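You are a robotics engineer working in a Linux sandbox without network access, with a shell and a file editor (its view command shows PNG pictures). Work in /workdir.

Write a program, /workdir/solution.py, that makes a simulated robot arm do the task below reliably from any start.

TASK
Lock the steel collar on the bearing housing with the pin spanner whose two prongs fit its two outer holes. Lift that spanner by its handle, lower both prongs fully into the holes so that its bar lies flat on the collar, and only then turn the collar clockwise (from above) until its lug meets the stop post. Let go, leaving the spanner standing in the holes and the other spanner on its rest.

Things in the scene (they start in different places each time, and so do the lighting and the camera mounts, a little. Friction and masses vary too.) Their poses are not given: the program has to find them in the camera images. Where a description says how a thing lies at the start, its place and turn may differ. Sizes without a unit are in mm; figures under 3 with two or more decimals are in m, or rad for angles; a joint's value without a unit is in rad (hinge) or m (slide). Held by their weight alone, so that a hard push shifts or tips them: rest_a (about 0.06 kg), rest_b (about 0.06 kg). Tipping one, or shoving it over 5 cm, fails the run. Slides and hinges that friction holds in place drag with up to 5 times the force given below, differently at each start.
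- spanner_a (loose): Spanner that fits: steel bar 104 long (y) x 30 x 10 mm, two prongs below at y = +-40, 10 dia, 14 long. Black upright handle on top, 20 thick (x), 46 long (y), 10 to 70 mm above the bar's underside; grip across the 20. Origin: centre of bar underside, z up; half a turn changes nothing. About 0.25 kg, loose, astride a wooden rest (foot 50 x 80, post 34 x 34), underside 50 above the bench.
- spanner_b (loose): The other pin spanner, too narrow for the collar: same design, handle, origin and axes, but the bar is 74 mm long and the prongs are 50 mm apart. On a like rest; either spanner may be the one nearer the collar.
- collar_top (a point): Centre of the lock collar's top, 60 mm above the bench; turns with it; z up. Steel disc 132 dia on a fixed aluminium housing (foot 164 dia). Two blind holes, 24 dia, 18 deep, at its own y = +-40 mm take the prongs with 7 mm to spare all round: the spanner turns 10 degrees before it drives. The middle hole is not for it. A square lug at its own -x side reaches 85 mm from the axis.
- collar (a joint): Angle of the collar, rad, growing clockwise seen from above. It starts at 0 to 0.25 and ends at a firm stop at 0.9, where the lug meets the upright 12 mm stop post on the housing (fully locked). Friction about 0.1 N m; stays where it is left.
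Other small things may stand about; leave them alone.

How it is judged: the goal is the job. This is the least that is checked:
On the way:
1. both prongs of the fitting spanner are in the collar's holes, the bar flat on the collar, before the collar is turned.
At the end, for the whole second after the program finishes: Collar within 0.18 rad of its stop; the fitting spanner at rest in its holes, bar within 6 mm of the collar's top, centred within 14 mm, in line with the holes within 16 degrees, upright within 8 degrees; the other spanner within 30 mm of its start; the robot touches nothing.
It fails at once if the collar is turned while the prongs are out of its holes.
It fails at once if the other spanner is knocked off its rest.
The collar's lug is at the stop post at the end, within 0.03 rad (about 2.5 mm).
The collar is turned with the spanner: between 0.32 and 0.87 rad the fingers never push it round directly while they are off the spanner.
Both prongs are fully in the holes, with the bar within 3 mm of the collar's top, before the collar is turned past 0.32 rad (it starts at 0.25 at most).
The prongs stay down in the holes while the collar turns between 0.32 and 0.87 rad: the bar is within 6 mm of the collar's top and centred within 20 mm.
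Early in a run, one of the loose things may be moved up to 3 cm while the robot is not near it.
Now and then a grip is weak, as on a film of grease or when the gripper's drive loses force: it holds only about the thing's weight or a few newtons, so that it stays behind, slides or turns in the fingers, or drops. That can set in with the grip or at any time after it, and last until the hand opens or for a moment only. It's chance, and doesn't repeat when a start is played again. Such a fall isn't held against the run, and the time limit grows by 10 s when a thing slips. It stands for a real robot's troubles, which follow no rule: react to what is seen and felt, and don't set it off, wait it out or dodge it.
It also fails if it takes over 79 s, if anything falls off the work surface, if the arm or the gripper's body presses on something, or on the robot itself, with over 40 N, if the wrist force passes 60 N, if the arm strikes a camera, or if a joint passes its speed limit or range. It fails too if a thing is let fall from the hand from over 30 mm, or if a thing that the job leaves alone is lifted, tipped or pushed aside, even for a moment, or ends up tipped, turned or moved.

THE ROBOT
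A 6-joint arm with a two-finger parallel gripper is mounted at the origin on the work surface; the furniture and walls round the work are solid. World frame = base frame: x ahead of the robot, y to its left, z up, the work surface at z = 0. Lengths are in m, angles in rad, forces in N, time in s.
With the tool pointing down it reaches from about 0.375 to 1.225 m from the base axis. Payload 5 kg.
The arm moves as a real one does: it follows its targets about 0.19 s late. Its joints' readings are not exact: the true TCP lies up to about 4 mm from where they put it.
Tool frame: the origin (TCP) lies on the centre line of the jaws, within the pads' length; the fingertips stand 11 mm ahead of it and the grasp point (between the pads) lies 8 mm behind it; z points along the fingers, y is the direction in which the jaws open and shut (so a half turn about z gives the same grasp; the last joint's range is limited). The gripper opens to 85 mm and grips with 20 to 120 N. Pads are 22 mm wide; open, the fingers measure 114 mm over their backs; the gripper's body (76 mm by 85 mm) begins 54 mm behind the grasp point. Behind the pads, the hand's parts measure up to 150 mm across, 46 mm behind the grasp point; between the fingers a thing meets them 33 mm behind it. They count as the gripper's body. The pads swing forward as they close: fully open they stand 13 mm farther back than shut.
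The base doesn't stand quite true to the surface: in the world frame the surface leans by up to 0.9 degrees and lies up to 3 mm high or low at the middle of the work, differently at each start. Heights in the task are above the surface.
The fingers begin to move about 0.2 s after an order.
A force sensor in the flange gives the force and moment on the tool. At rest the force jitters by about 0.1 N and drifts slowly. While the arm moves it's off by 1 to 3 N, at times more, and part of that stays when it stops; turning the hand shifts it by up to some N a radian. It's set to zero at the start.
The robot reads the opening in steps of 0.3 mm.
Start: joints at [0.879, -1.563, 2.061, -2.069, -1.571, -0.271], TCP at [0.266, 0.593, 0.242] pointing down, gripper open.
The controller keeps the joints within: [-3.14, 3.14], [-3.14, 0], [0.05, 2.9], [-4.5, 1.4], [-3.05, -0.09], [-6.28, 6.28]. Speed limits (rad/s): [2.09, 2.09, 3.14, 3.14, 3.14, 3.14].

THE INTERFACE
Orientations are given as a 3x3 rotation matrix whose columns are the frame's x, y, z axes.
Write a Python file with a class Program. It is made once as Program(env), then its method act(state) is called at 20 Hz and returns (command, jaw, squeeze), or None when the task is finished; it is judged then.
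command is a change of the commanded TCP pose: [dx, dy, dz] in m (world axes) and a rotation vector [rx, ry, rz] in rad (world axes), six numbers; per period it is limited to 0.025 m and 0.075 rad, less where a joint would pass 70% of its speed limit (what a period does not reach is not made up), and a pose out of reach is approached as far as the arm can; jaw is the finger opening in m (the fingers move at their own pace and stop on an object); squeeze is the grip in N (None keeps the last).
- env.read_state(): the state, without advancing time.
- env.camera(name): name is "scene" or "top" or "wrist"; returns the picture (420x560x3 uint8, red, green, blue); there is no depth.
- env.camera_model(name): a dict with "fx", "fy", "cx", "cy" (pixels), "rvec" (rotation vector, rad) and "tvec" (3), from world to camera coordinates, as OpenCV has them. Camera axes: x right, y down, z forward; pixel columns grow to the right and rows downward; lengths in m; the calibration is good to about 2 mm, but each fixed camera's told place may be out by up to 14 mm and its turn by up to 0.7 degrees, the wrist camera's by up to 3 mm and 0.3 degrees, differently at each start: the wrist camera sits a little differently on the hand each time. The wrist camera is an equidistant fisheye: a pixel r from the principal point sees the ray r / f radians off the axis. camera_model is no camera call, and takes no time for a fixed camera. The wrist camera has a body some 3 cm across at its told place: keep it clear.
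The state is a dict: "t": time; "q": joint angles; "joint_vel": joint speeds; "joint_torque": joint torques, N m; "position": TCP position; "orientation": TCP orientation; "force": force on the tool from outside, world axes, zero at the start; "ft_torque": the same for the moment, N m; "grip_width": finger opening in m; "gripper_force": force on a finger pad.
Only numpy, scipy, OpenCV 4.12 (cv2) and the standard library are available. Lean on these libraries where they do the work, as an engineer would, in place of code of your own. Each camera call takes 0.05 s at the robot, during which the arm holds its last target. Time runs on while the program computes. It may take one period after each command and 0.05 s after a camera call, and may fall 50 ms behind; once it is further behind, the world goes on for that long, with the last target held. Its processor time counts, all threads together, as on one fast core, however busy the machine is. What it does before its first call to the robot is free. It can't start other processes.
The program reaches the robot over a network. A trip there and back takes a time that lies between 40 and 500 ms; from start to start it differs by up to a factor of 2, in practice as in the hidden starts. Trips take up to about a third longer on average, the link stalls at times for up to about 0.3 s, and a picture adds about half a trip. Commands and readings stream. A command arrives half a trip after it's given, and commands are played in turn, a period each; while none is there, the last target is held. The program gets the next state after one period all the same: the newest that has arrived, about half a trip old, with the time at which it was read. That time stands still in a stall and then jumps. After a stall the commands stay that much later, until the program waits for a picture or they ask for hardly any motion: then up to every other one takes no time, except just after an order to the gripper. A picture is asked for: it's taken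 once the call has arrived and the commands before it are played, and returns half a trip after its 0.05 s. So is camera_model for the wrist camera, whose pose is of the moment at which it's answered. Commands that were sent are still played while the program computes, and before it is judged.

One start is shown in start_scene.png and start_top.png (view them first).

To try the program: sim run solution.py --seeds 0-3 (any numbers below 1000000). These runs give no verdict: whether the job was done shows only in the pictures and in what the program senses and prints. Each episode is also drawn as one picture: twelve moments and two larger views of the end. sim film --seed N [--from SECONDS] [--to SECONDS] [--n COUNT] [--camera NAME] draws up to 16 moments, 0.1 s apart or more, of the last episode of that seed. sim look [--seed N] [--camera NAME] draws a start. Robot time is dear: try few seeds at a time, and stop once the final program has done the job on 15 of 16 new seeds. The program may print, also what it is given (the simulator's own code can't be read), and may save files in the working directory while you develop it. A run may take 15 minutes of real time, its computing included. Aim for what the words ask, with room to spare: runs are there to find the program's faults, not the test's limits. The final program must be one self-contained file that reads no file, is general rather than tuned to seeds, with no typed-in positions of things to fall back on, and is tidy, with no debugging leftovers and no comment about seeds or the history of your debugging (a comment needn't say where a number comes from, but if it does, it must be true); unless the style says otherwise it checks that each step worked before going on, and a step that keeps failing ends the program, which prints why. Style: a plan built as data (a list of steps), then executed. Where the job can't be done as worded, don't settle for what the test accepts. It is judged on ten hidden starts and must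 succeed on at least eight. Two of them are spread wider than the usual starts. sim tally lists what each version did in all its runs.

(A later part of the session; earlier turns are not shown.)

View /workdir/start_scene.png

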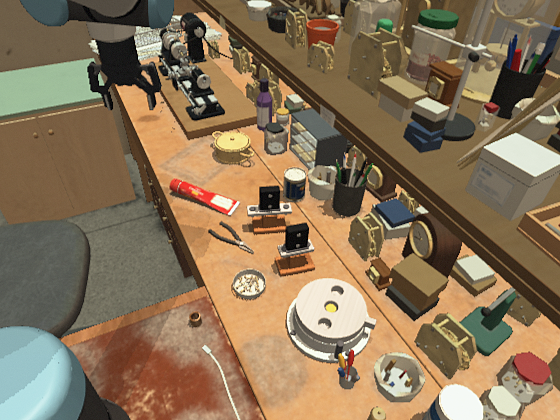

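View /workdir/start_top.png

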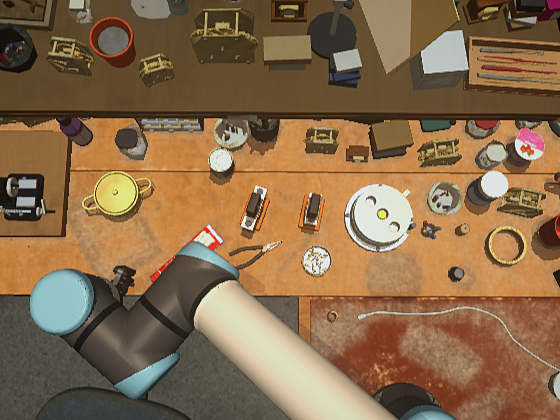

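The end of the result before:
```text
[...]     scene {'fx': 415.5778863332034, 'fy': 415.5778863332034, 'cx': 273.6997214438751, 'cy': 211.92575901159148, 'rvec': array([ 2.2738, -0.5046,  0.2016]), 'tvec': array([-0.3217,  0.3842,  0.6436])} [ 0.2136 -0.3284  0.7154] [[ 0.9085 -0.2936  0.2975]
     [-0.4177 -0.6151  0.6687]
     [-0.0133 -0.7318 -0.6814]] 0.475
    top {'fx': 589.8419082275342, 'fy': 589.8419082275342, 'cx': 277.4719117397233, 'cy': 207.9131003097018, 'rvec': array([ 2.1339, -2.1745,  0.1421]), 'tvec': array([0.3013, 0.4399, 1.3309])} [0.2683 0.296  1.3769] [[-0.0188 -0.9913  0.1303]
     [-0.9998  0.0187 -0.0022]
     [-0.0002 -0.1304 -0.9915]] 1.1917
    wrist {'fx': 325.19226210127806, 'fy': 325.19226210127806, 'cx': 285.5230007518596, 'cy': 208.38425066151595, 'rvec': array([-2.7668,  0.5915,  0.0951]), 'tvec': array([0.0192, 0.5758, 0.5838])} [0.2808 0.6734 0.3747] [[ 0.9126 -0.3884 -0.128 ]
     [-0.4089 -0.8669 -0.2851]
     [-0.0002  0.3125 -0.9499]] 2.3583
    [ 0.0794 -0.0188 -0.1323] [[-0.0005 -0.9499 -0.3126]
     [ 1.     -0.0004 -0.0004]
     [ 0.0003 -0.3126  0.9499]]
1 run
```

```bash
cd /workdir; python3 -c "
import cv2,numpy as np,pickle
o=pickle.load(open('d/p0.pkl','rb'))
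cv2.imwrite('m.png',np.vstack([cv2.resize(o[n][0][...,::-1],None,fx=2.5,fy=2.5,interpolation=cv2.INTER_CUBIC) for n in ('scene','top')]))"
```

View /workdir/m.png

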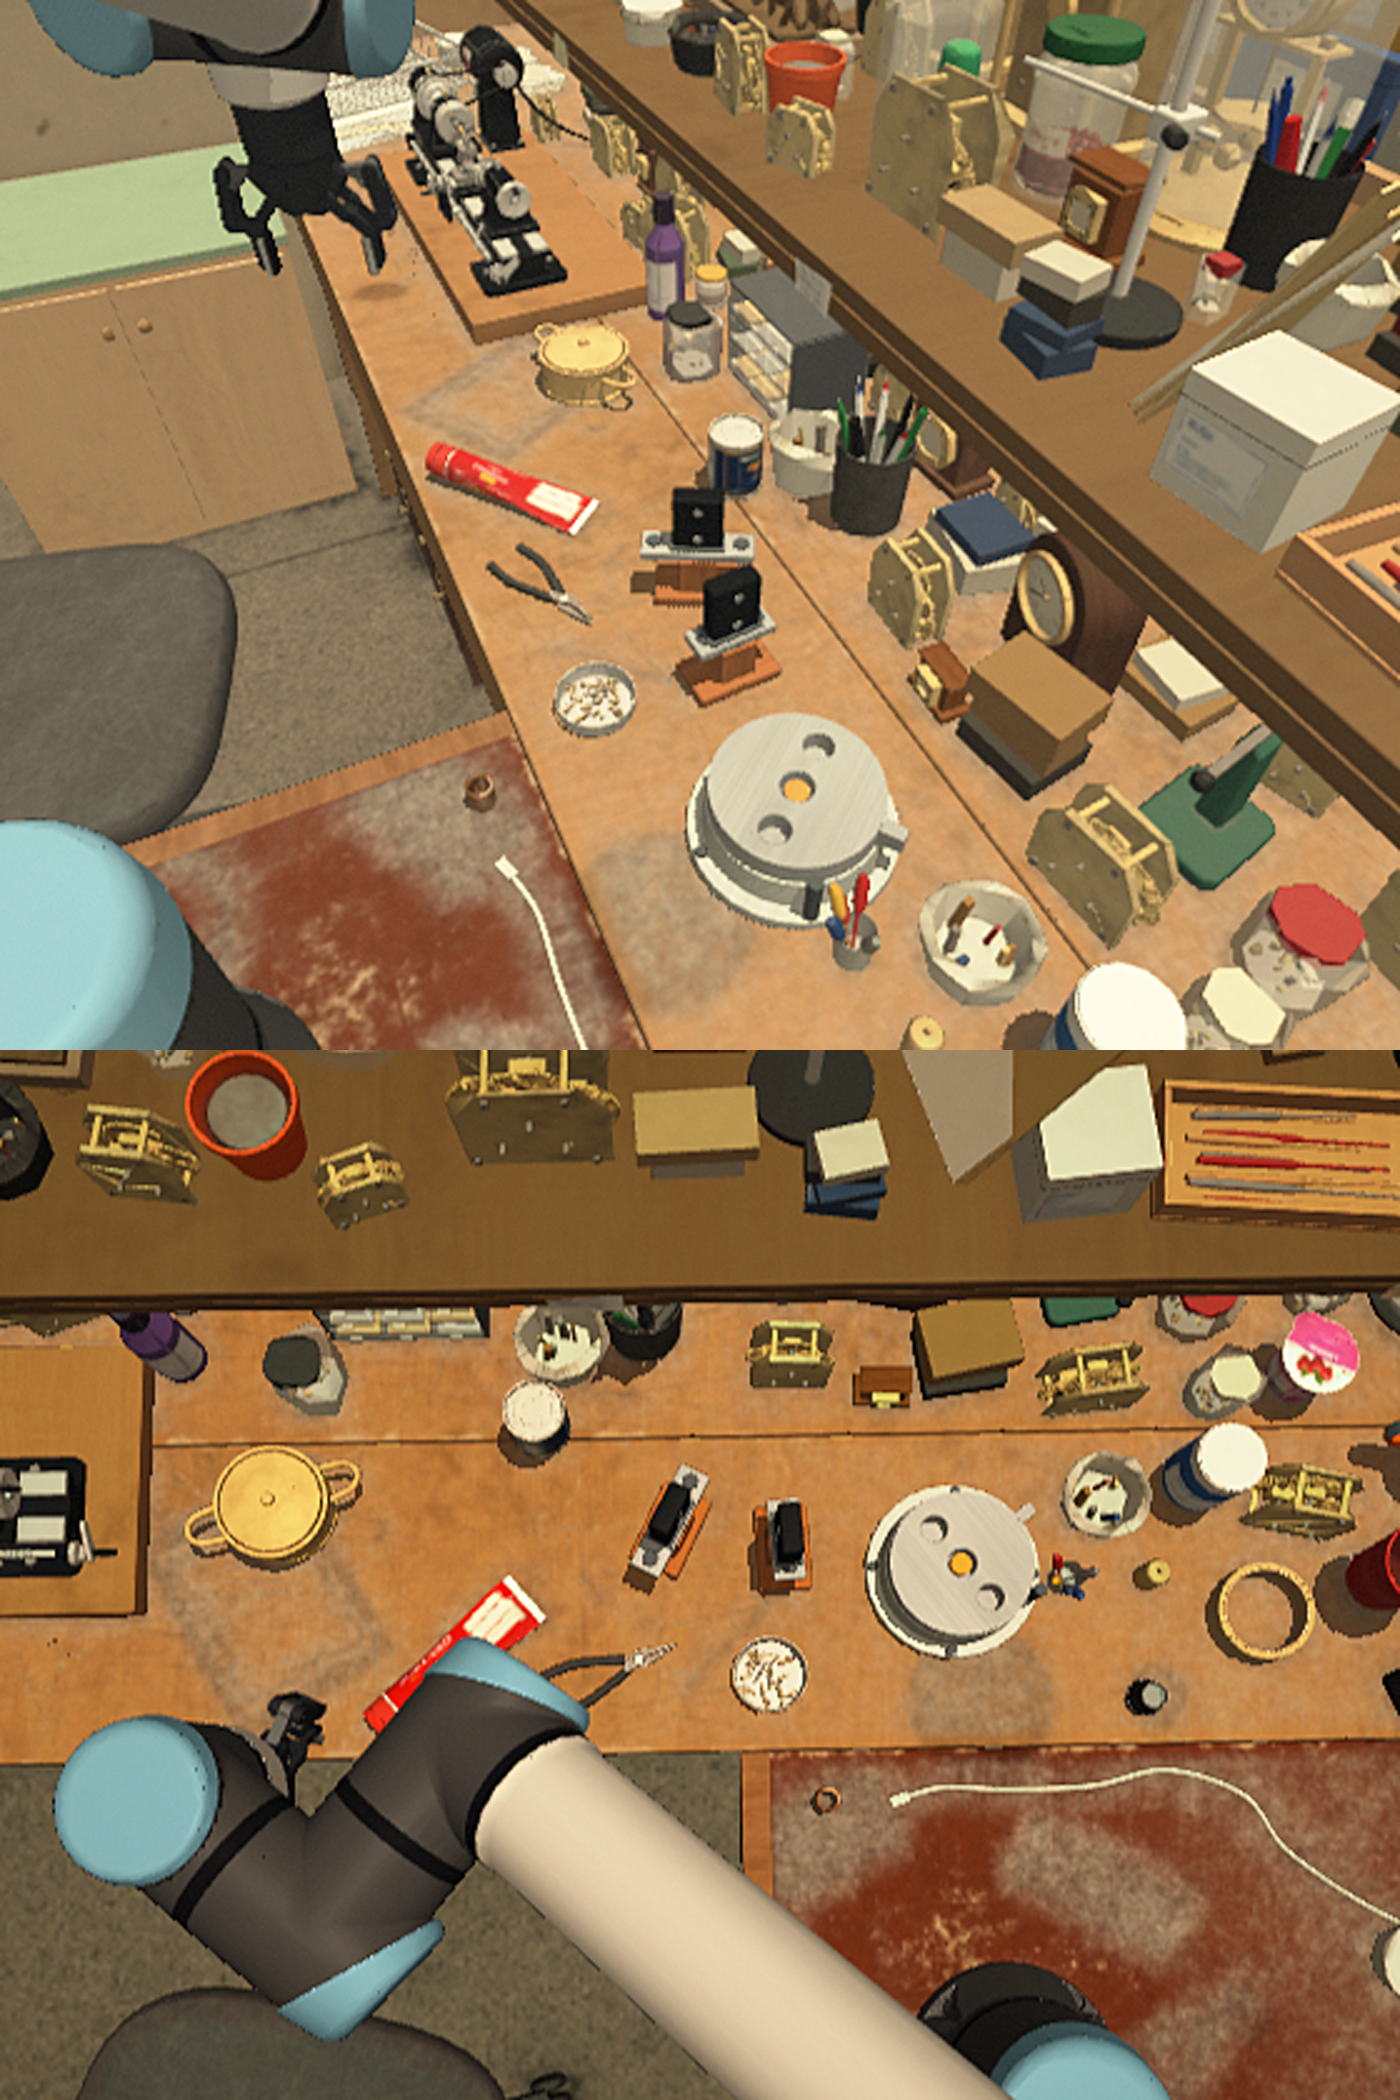

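```bash
cd /workdir; cat > tri.py <<'E'
import cv2,numpy as np,pickle
np.set_printoptions(precision=3,suppress=True)
o=pickle.load(open('d/p0.pkl','rb'))
def ray(n,u,v):
    m=o[n][1];R=cv2.Rodrigues(m['rvec'])[0];C=-R.T@m['tvec']
    if n=='top': v-=1050
    return C,R.T@np.array([(u/2.5-m['cx'])/m['fx'],(v/2.5-m['cy'])/m['fy'],1])
C,a=ray('top',0,1297);_,b=ray('top',1400,1280);n=np.cross(a,b)
for p in [(575,0),(1400,775)]:
    c,d=ray('scene',*p);print('shelf',c+d*(n@(C-c))/(n@d))
def tri(s,t):
    c,d=ray('scene',*s);C,D=ray('top',*t);x=np.linalg.lstsq(np.c_[d,-D],C-c,rcond=None)[0];return c+d*x[0],C+D*x[1]
print(tri((797,790),(962,1563)),tri((863,878),(1056,1558)),tri((735,432),(535,1410)),tri((732,575),(788,1525)),tri((698,490),(672,1510)))
E
python3 tri.py
```

```text
shelf [0.602 0.806 0.376]
shelf [ 0.619 -0.216  0.306]
(array([0.466, 0.04 , 0.036]), array([0.447, 0.046, 0.033])) (array([ 0.47 , -0.047,  0.045]), array([ 0.449, -0.039,  0.04 ])) (array([0.61 , 0.43 , 0.057]), array([0.593, 0.436, 0.053])) (array([0.493, 0.204, 0.105]), array([0.474, 0.21 , 0.102])) (array([0.509, 0.305, 0.113]), array([0.488, 0.311, 0.109]))
```

```bash
cd /workdir; cat > p1.py <<'E'
import numpy as np, cv2, pickle
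from scipy.spatial.transform import Rotation as Rot
np.set_printoptions(precision=4,suppress=True,linewidth=200)
def down(y): return np.array([[np.cos(y),np.sin(y),0],[np.sin(y),-np.cos(y),0],[0,0,-1]])
class Program:
    def __init__(s,env):
        s.env=env; s.g=s.run(); s.out=[]; s.log=[]; s.jaw=.085
    def act(s,st):
        s.st=st; s.log.append(st)
        return next(s.g,None)
    def move(s,p,yaw,T):
        n=int(T*20);d=np.r_[np.array(p)-s.p,0,0,yaw-s.yaw];u=np.linspace(0,1,n+1);w=np.diff(u**3*(10-15*u+6*u*u))
        for k in w: yield d*k,s.jaw,40
        s.p=np.array(p);s.yaw=yaw
    def shot(s):
        for i in range(8): yield np.zeros(6),s.jaw,40
        t0=s.st['t'];im=s.env.camera('wrist');st=s.env.read_state();m=s.env.camera_model('wrist');s2=s.env.read_state()
        R=cv2.Rodrigues(m['rvec'])[0]; C=-R.T@m['tvec'];Rt=s2['orientation']
        print(t0,st['t'],s2['t'],st['position']-s.p,s2['position']-s.p,Rt.T@(C-s2['position']),Rot.from_matrix(Rt.T@R.T).as_rotvec(),s2['force'],s2['ft_torque'],s2['q'])
        s.out.append((im,m,s2))
    def run(s):
        s.p=s.st['position'].copy();R=s.st['orientation'];s.yaw=np.arctan2(R[1,0],R[0,0])
        yield from s.move([.45,.27,.24],np.pi,3); yield from s.shot()
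        yield from s.move([.47,.32,.17],np.pi-.5,1.2); yield from s.shot()
        s.jaw=.05
        yield from s.move([.47,.32,.15],np.pi-.5,.8); yield from s.shot()
        yield from s.move([.47,.32,.2],np.pi-.5,.8)
        yield from s.move([.44,.06,.2],np.pi+.6,2); yield from s.shot()
        yield from s.move([.44,.06,.14],np.pi+.6,1); yield from s.shot()
        yield from s.move([.44,.06,.14],np.pi-.6,2); yield from s.shot()
        yield from s.move([.44,.06,.14],np.pi/2,2); yield from s.shot()
        s.jaw=.02
        yield from s.move([.47,.06,.14],np.pi,2.5); yield from s.shot()
        pickle.dump((s.out,s.log),open('/workdir/d/p1.pkl','wb'))
E
sim run p1.py --seeds 1; python3 -c "
import cv2,numpy as np,pickle
o,l=pickle.load(open('d/p1.pkl','rb'))
im=[cv2.resize(a[0][...,::-1],None,fx=1.6,fy=1.6,interpolation=cv2.INTER_CUBIC) for a in o]
cv2.imwrite('m.png',np.vstack([np.hstack(im[i:i+2]) for i in (0,2)]));cv2.imwrite('m2.png',np.vstack([np.hstack(im[i:i+2]) for i in (4,6)]))"
```

View /workdir/m.png

View /workdir/m2.png

```text
seed 1: ran (29.13 s)
  peaks (forces smoothed over 0.04 s; joint_speed as a share of its limit): {'wrist_N': 0.55, 'joint_speed': 0.52}
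  printed:
    3.1833 3.9083 4.3417 [0. 0. 0.] [ 0. -0.  0.] [ 0.0794 -0.0188 -0.1323] [-0.2492 -0.2498  1.5568] [-0.4032  8.2017 -0.4778] [ 0.0463 -0.0068 -0.1289] [ 0.2024 -1.7896  2.2632 -2.0443 -1.5707 -2.9392]
    5.95 6.675 7.1083 [ 0. -0.  0.] [ 0. -0.  0.] [ 0.0794 -0.0188 -0.1323] [-0.2492 -0.2498  1.5568] [0.6465 6.5587 0.2061] [ 0.0383 -0.0073 -0.0664] [ 0.2867 -1.6269  2.2736 -2.2175 -1.5707 -2.3549]
    8.3 9.05 9.4833 [ 0. -0.  0.] [ 0. -0.  0.] [ 0.0794 -0.0188 -0.1323] [-0.2492 -0.2498  1.5568] [0.8074 6.4095 0.7043] [ 0.0279 -0.0005 -0.0849] [ 0.2867 -1.6001  2.2931 -2.2637 -1.5707 -2.3549]
    12.6833 13.4083 13.8333 [ 0.  0. -0.] [-0. -0.  0.] [ 0.0794 -0.0188 -0.1323] [-0.2492 -0.2498  1.5568] [-2.3407  7.799   0.1655] [ 0.0519  0.0225 -0.1581] [-0.2671 -1.9209  2.4291 -2.0789 -1.5709 -4.0086]
    15.2417 15.9583 16.4083 [-0.  0.  0.] [ 0. -0.  0.] [ 0.0794 -0.0188 -0.1323] [-0.2492 -0.2497  1.5568] [-3.3196  7.6137  0.2978] [ 0.0421  0.0189 -0.1468] [-0.2671 -1.834   2.5025 -2.2392 -1.5708 -4.0087]
    18.8083 19.5333 19.9833 [-0. -0.  0.] [-0. -0. -0.] [ 0.0794 -0.0188 -0.1323] [-0.2492 -0.2497  1.5568] [1.6749 4.9366 0.4391] [ 0.0173  0.0011 -0.0799] [-0.2671 -1.834   2.5026 -2.2392 -1.5707 -2.8087]
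    22.3833 23.1 23.55 [ 0. -0.  0.] [-0. -0. -0.] [ 0.0794 -0.0188 -0.1323] [-0.2492 -0.2497  1.5568] [1.4812 2.2415 1.0894] [ 0.0364 -0.0039 -0.016 ] [-0.2672 -1.8341  2.5026 -2.2393 -1.5707 -1.838 ]
    26.45 27.1833 27.6167 [-0.  0. -0.] [ 0. -0.  0.] [ 0.0794 -0.0188 -0.1323] [-0.2492 -0.2498  1.5568] [-0.1318  7.0332  0.0484] [ 0.0341  0.0077 -0.1101] [-0.2491 -1.7676  2.457  -2.2601 -1.5708 -3.3907]
seed 1 drawn, picture: /workdir/pics/film_2_1.png
1 run
```

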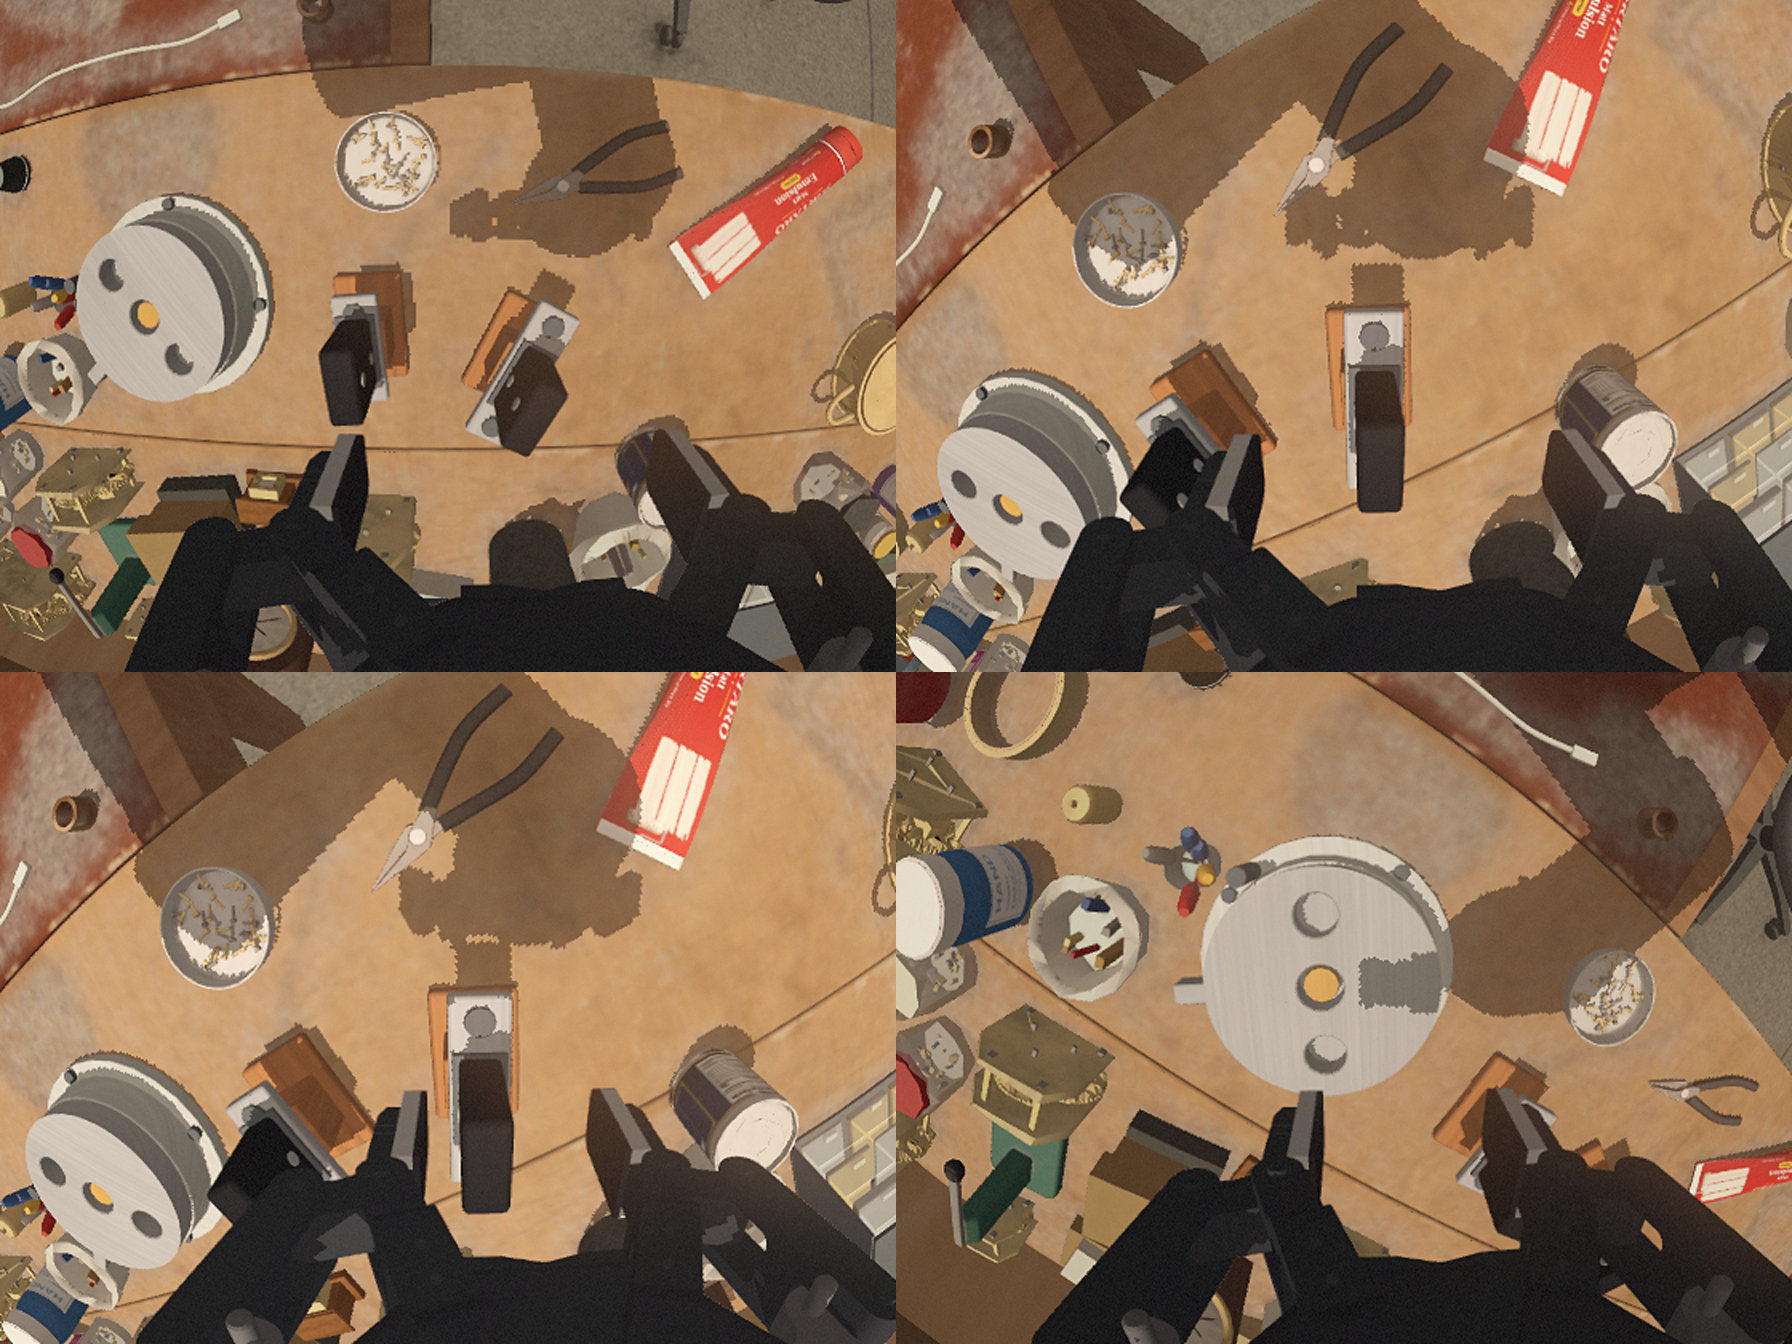

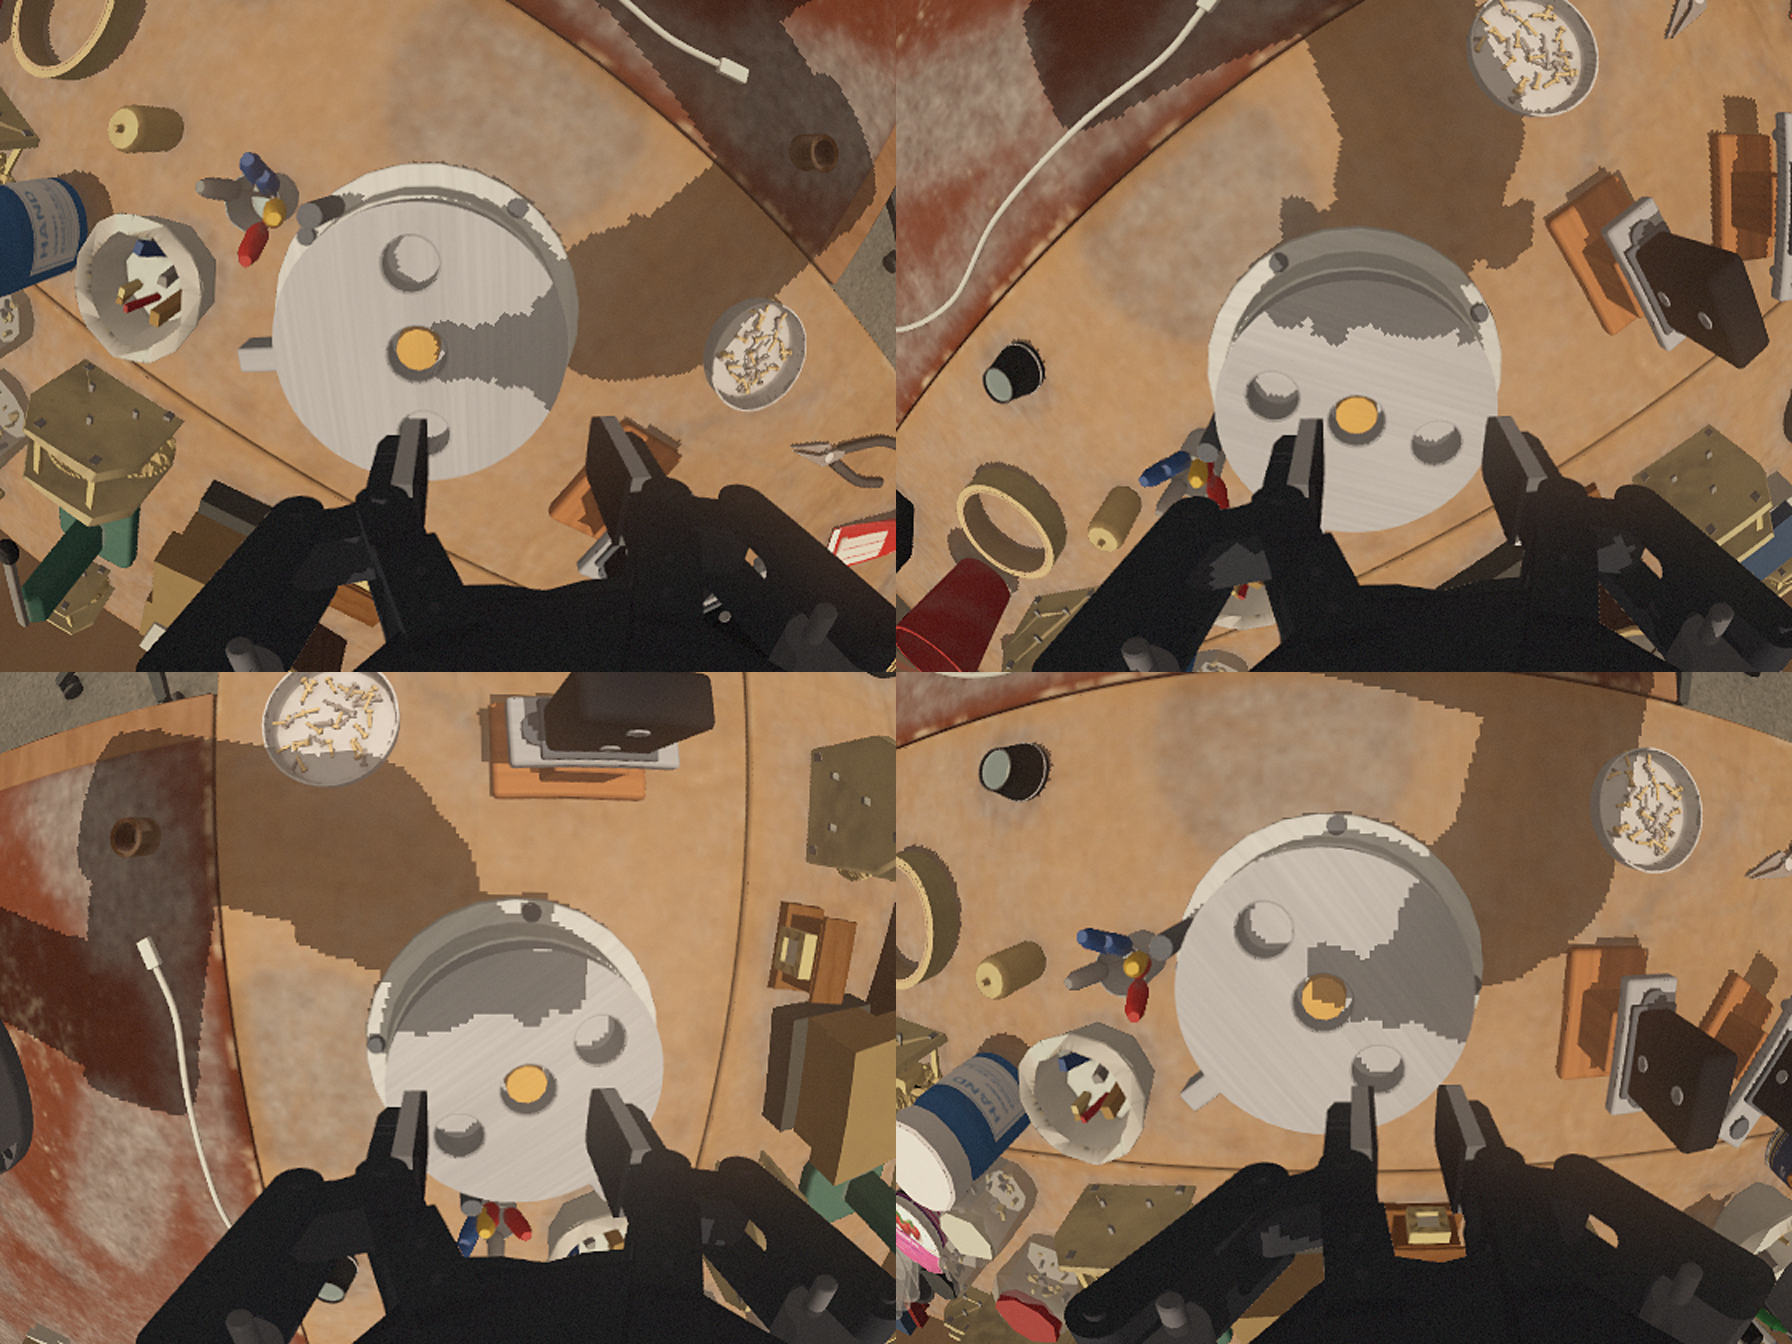

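```bash
cd /workdir; python3 -c "
import cv2,numpy as np,pickle
o,l=pickle.load(open('d/p1.pkl','rb'))
def c(i,x,y,w=180): return cv2.resize(o[i][0][y:y+w,x:x+w,::-1],(900,900),interpolation=cv2.INTER_CUBIC)
cv2.imwrite('m.png',np.vstack([np.hstack([c(2,210,175),c(0,190,130)]),np.hstack([c(4,135,85,230),c(6,330,0,140)])]))
im=o[2][0]
for p in [(300,300),(300,250),(300,205),(300,218),(305,228),(275,230),(380,200),(330,150),(60,320),(250,400)]: print(p,im[p[1],p[0]])
im=o[4][0]
for p in [(260,218),(220,200),(320,220),(200,135),(160,225),(240,160)]: print(p,im[p[1],p[0]])
for i in range(55,80): print(l[i]['t'],l[i]['position'],l[i]['force'].round(2),l[i]['ft_torque'].round(3))
"
```

View /workdir/m.png

```text
(300, 300) [62 56 51]
(300, 250) [61 42 38]
(300, 205) [222 211 194]
(300, 218) [141 131 123]
(305, 228) [142 128 116]
(275, 230) [213 142  87]
(380, 200) [201 159 112]
(330, 150) [126  94  71]
(60, 320) [222 192 159]
(250, 400) [28 28 32]
(260, 218) [216 166  90]
(220, 200) [186 175 161]
(320, 220) [117 108  99]
(200, 135) [111 105  99]
(160, 225) [186 176 163]
(240, 160) [97 89 82]
2.5333 [0.42081873 0.32187417 0.24040303] [ 0.35  7.28 -0.05] [-0.003 -0.022 -0.096]
2.5833 [0.42460736 0.31514648 0.24034834] [ 0.98  7.41 -0.13] [-0.007 -0.031 -0.105]
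2.625 [0.42756151 0.30990455 0.24030518] [0.37 7.55 0.72] [ 0.004 -0.016 -0.118]
2.6833 [0.43138556 0.30312304 0.24025383] [0.58 6.3  0.4 ] [-0.001 -0.017 -0.101]
2.7333 [0.43435412 0.29785377 0.24021448] [-0.4   6.89 -0.03] [-0.014 -0.013 -0.101]
2.7583 [0.43573133 0.29540774 0.24019187] [-0.01  6.62  1.01] [ 0.003 -0.021 -0.109]
2.825 [0.43905719 0.28950072 0.24014783] [0.3  7.   0.34] [-0.    -0.017 -0.124]
2.8833 [0.44154621 0.28507073 0.24011641] [-0.79  7.3   0.21] [-0.    -0.016 -0.121]
2.9333 [0.44338035 0.28181694 0.2400932 ] [-0.73  7.26  0.75] [ 0.009 -0.022 -0.114]
2.9833 [0.44493941 0.27903406 0.24007009] [-0.6   7.31 -0.23] [-0.006 -0.003 -0.114]
3.0333 [0.4462378  0.27671859 0.24004444] [0.83 7.81 0.07] [ 0.009 -0.029 -0.115]
3.0833 [0.44729929 0.27483677 0.24004148] [-0.52  7.22 -0.18] [-0.008 -0.012 -0.126]
3.1333 [0.44812653 0.27336042 0.24002187] [-0.55  7.73  0.53] [ 0.008 -0.024 -0.122]
3.1833 [0.44875088 0.2722394  0.24001916] [-0.27  7.68  0.01] [ 0.008 -0.009 -0.121]
4.4 [0.44999758 0.27000076 0.23999714] [-0.52  8.12 -0.11] [ 0.043 -0.003 -0.126]
4.45 [0.44999913 0.26999889 0.24000213] [-0.67  8.17 -0.26] [ 0.046  0.003 -0.131]
4.5083 [0.44999959 0.27000024 0.24000082] [-0.48  8.22 -0.33] [ 0.045 -0.002 -0.134]
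4.5417 [0.45000057 0.26999726 0.24000055] [-0.75  8.29 -0.49] [ 0.036 -0.005 -0.114]
4.5917 [0.44999894 0.26999932 0.24000243] [-0.53  8.35 -0.59] [ 0.04   0.003 -0.12 ]
4.65 [0.44999929 0.27000107 0.24000197] [-0.54  7.97 -0.08] [ 0.042  0.005 -0.13 ]
4.7 [0.44999686 0.26999818 0.24000054] [-0.86  8.16 -0.22] [ 0.047  0.007 -0.131]
4.75 [0.45000132 0.2699939  0.23999869] [-0.39  8.6  -0.2 ] [ 0.037 -0.001 -0.13 ]
4.8 [0.4500005  0.26999717 0.24000116] [-0.27  8.63 -0.15] [ 0.051  0.007 -0.131]
4.85 [0.44999897 0.26999749 0.23999868] [-0.27  8.39 -0.36] [ 0.037  0.002 -0.13 ]
4.8917 [0.45000063 0.27000699 0.23999604] [-0.51  8.58 -0.18] [ 0.04   0.006 -0.125]
```

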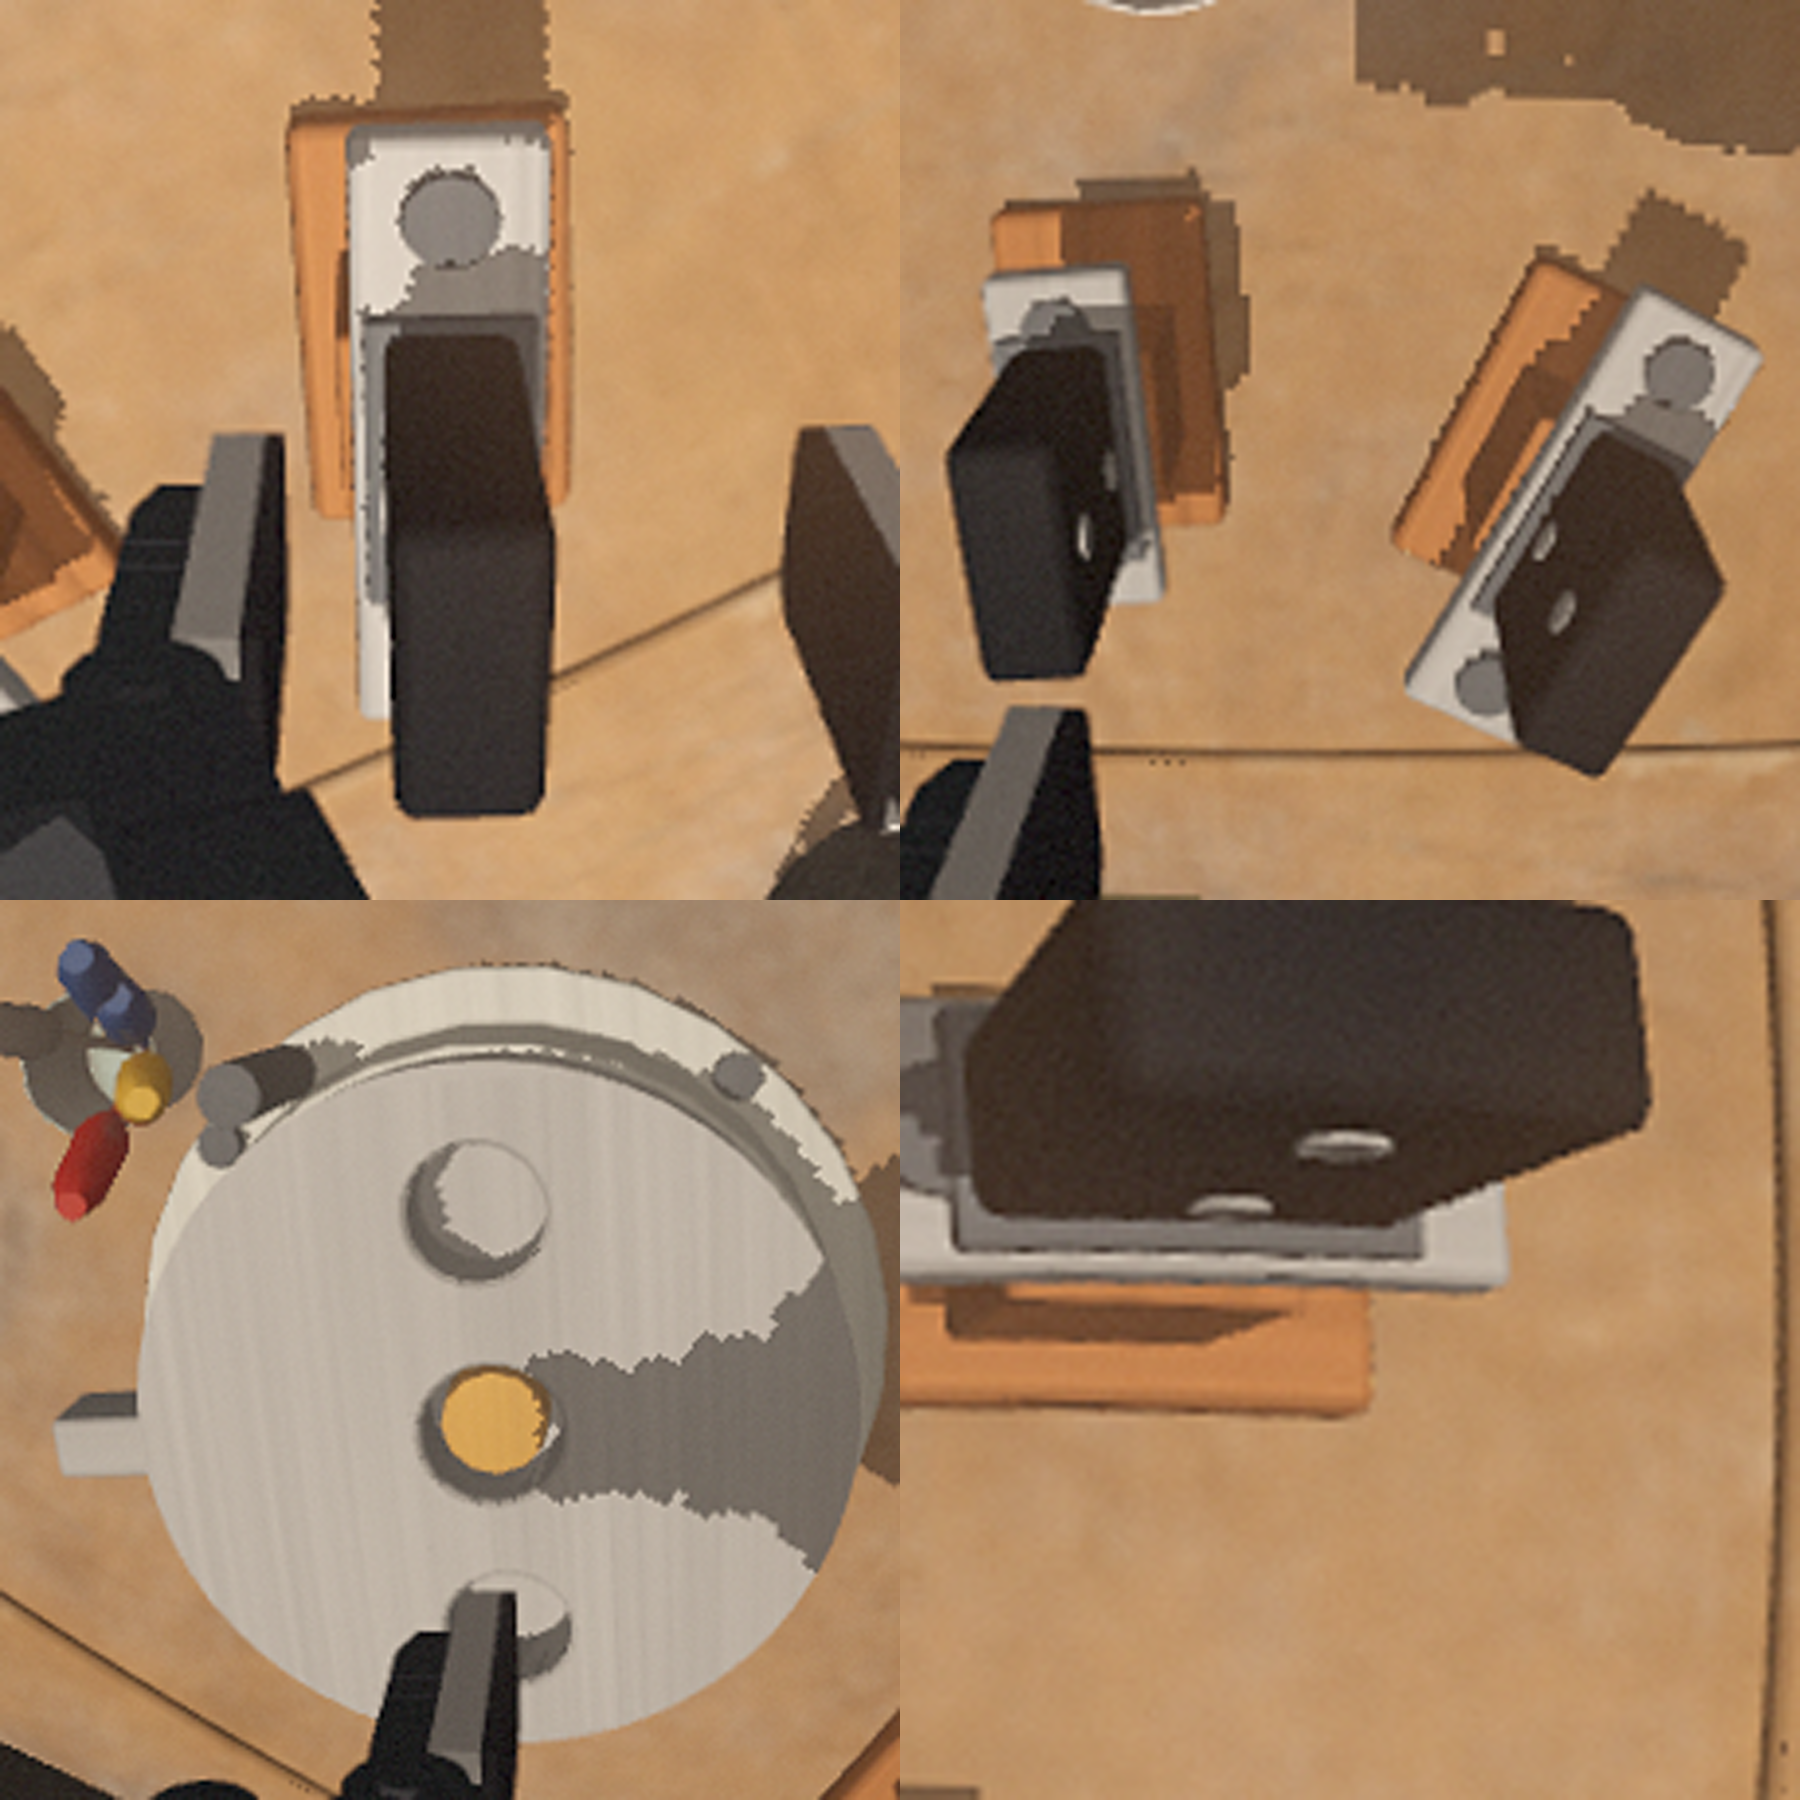

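```bash
cd /workdir; cat > geo.py <<'E'
import cv2,numpy as np,pickle
from scipy.optimize import least_squares
np.set_printoptions(precision=4,suppress=True)
o,l=pickle.load(open('d/p1.pkl','rb'))
def proj(m,P):
    q=P@cv2.Rodrigues(m['rvec'])[0].T+m['tvec'];r=np.hypot(q[...,0],q[...,1]);k=np.arctan2(r,q[...,2])/r*m['fx']
    return np.stack([q[...,0]*k+m['cx'],q[...,1]*k+m['cy']],-1).astype('f4')
rows=[]
for z in (.06,.012):
  row=[]
  for i in (3,4,7):
    g=np.arange(-300,300)/3000;X,Y=np.meshgrid(g,-g)
    P=np.stack([X+.44,Y+.045,X*0+z],-1);uv=proj(o[i][1],P)
    row.append(cv2.remap(o[i][0][...,::-1].copy(),uv,None,cv2.INTER_CUBIC))
  rows.append(np.hstack(row))
cv2.imwrite('m.png',np.vstack(rows))
E
python3 geo.py
```

View /workdir/m.png

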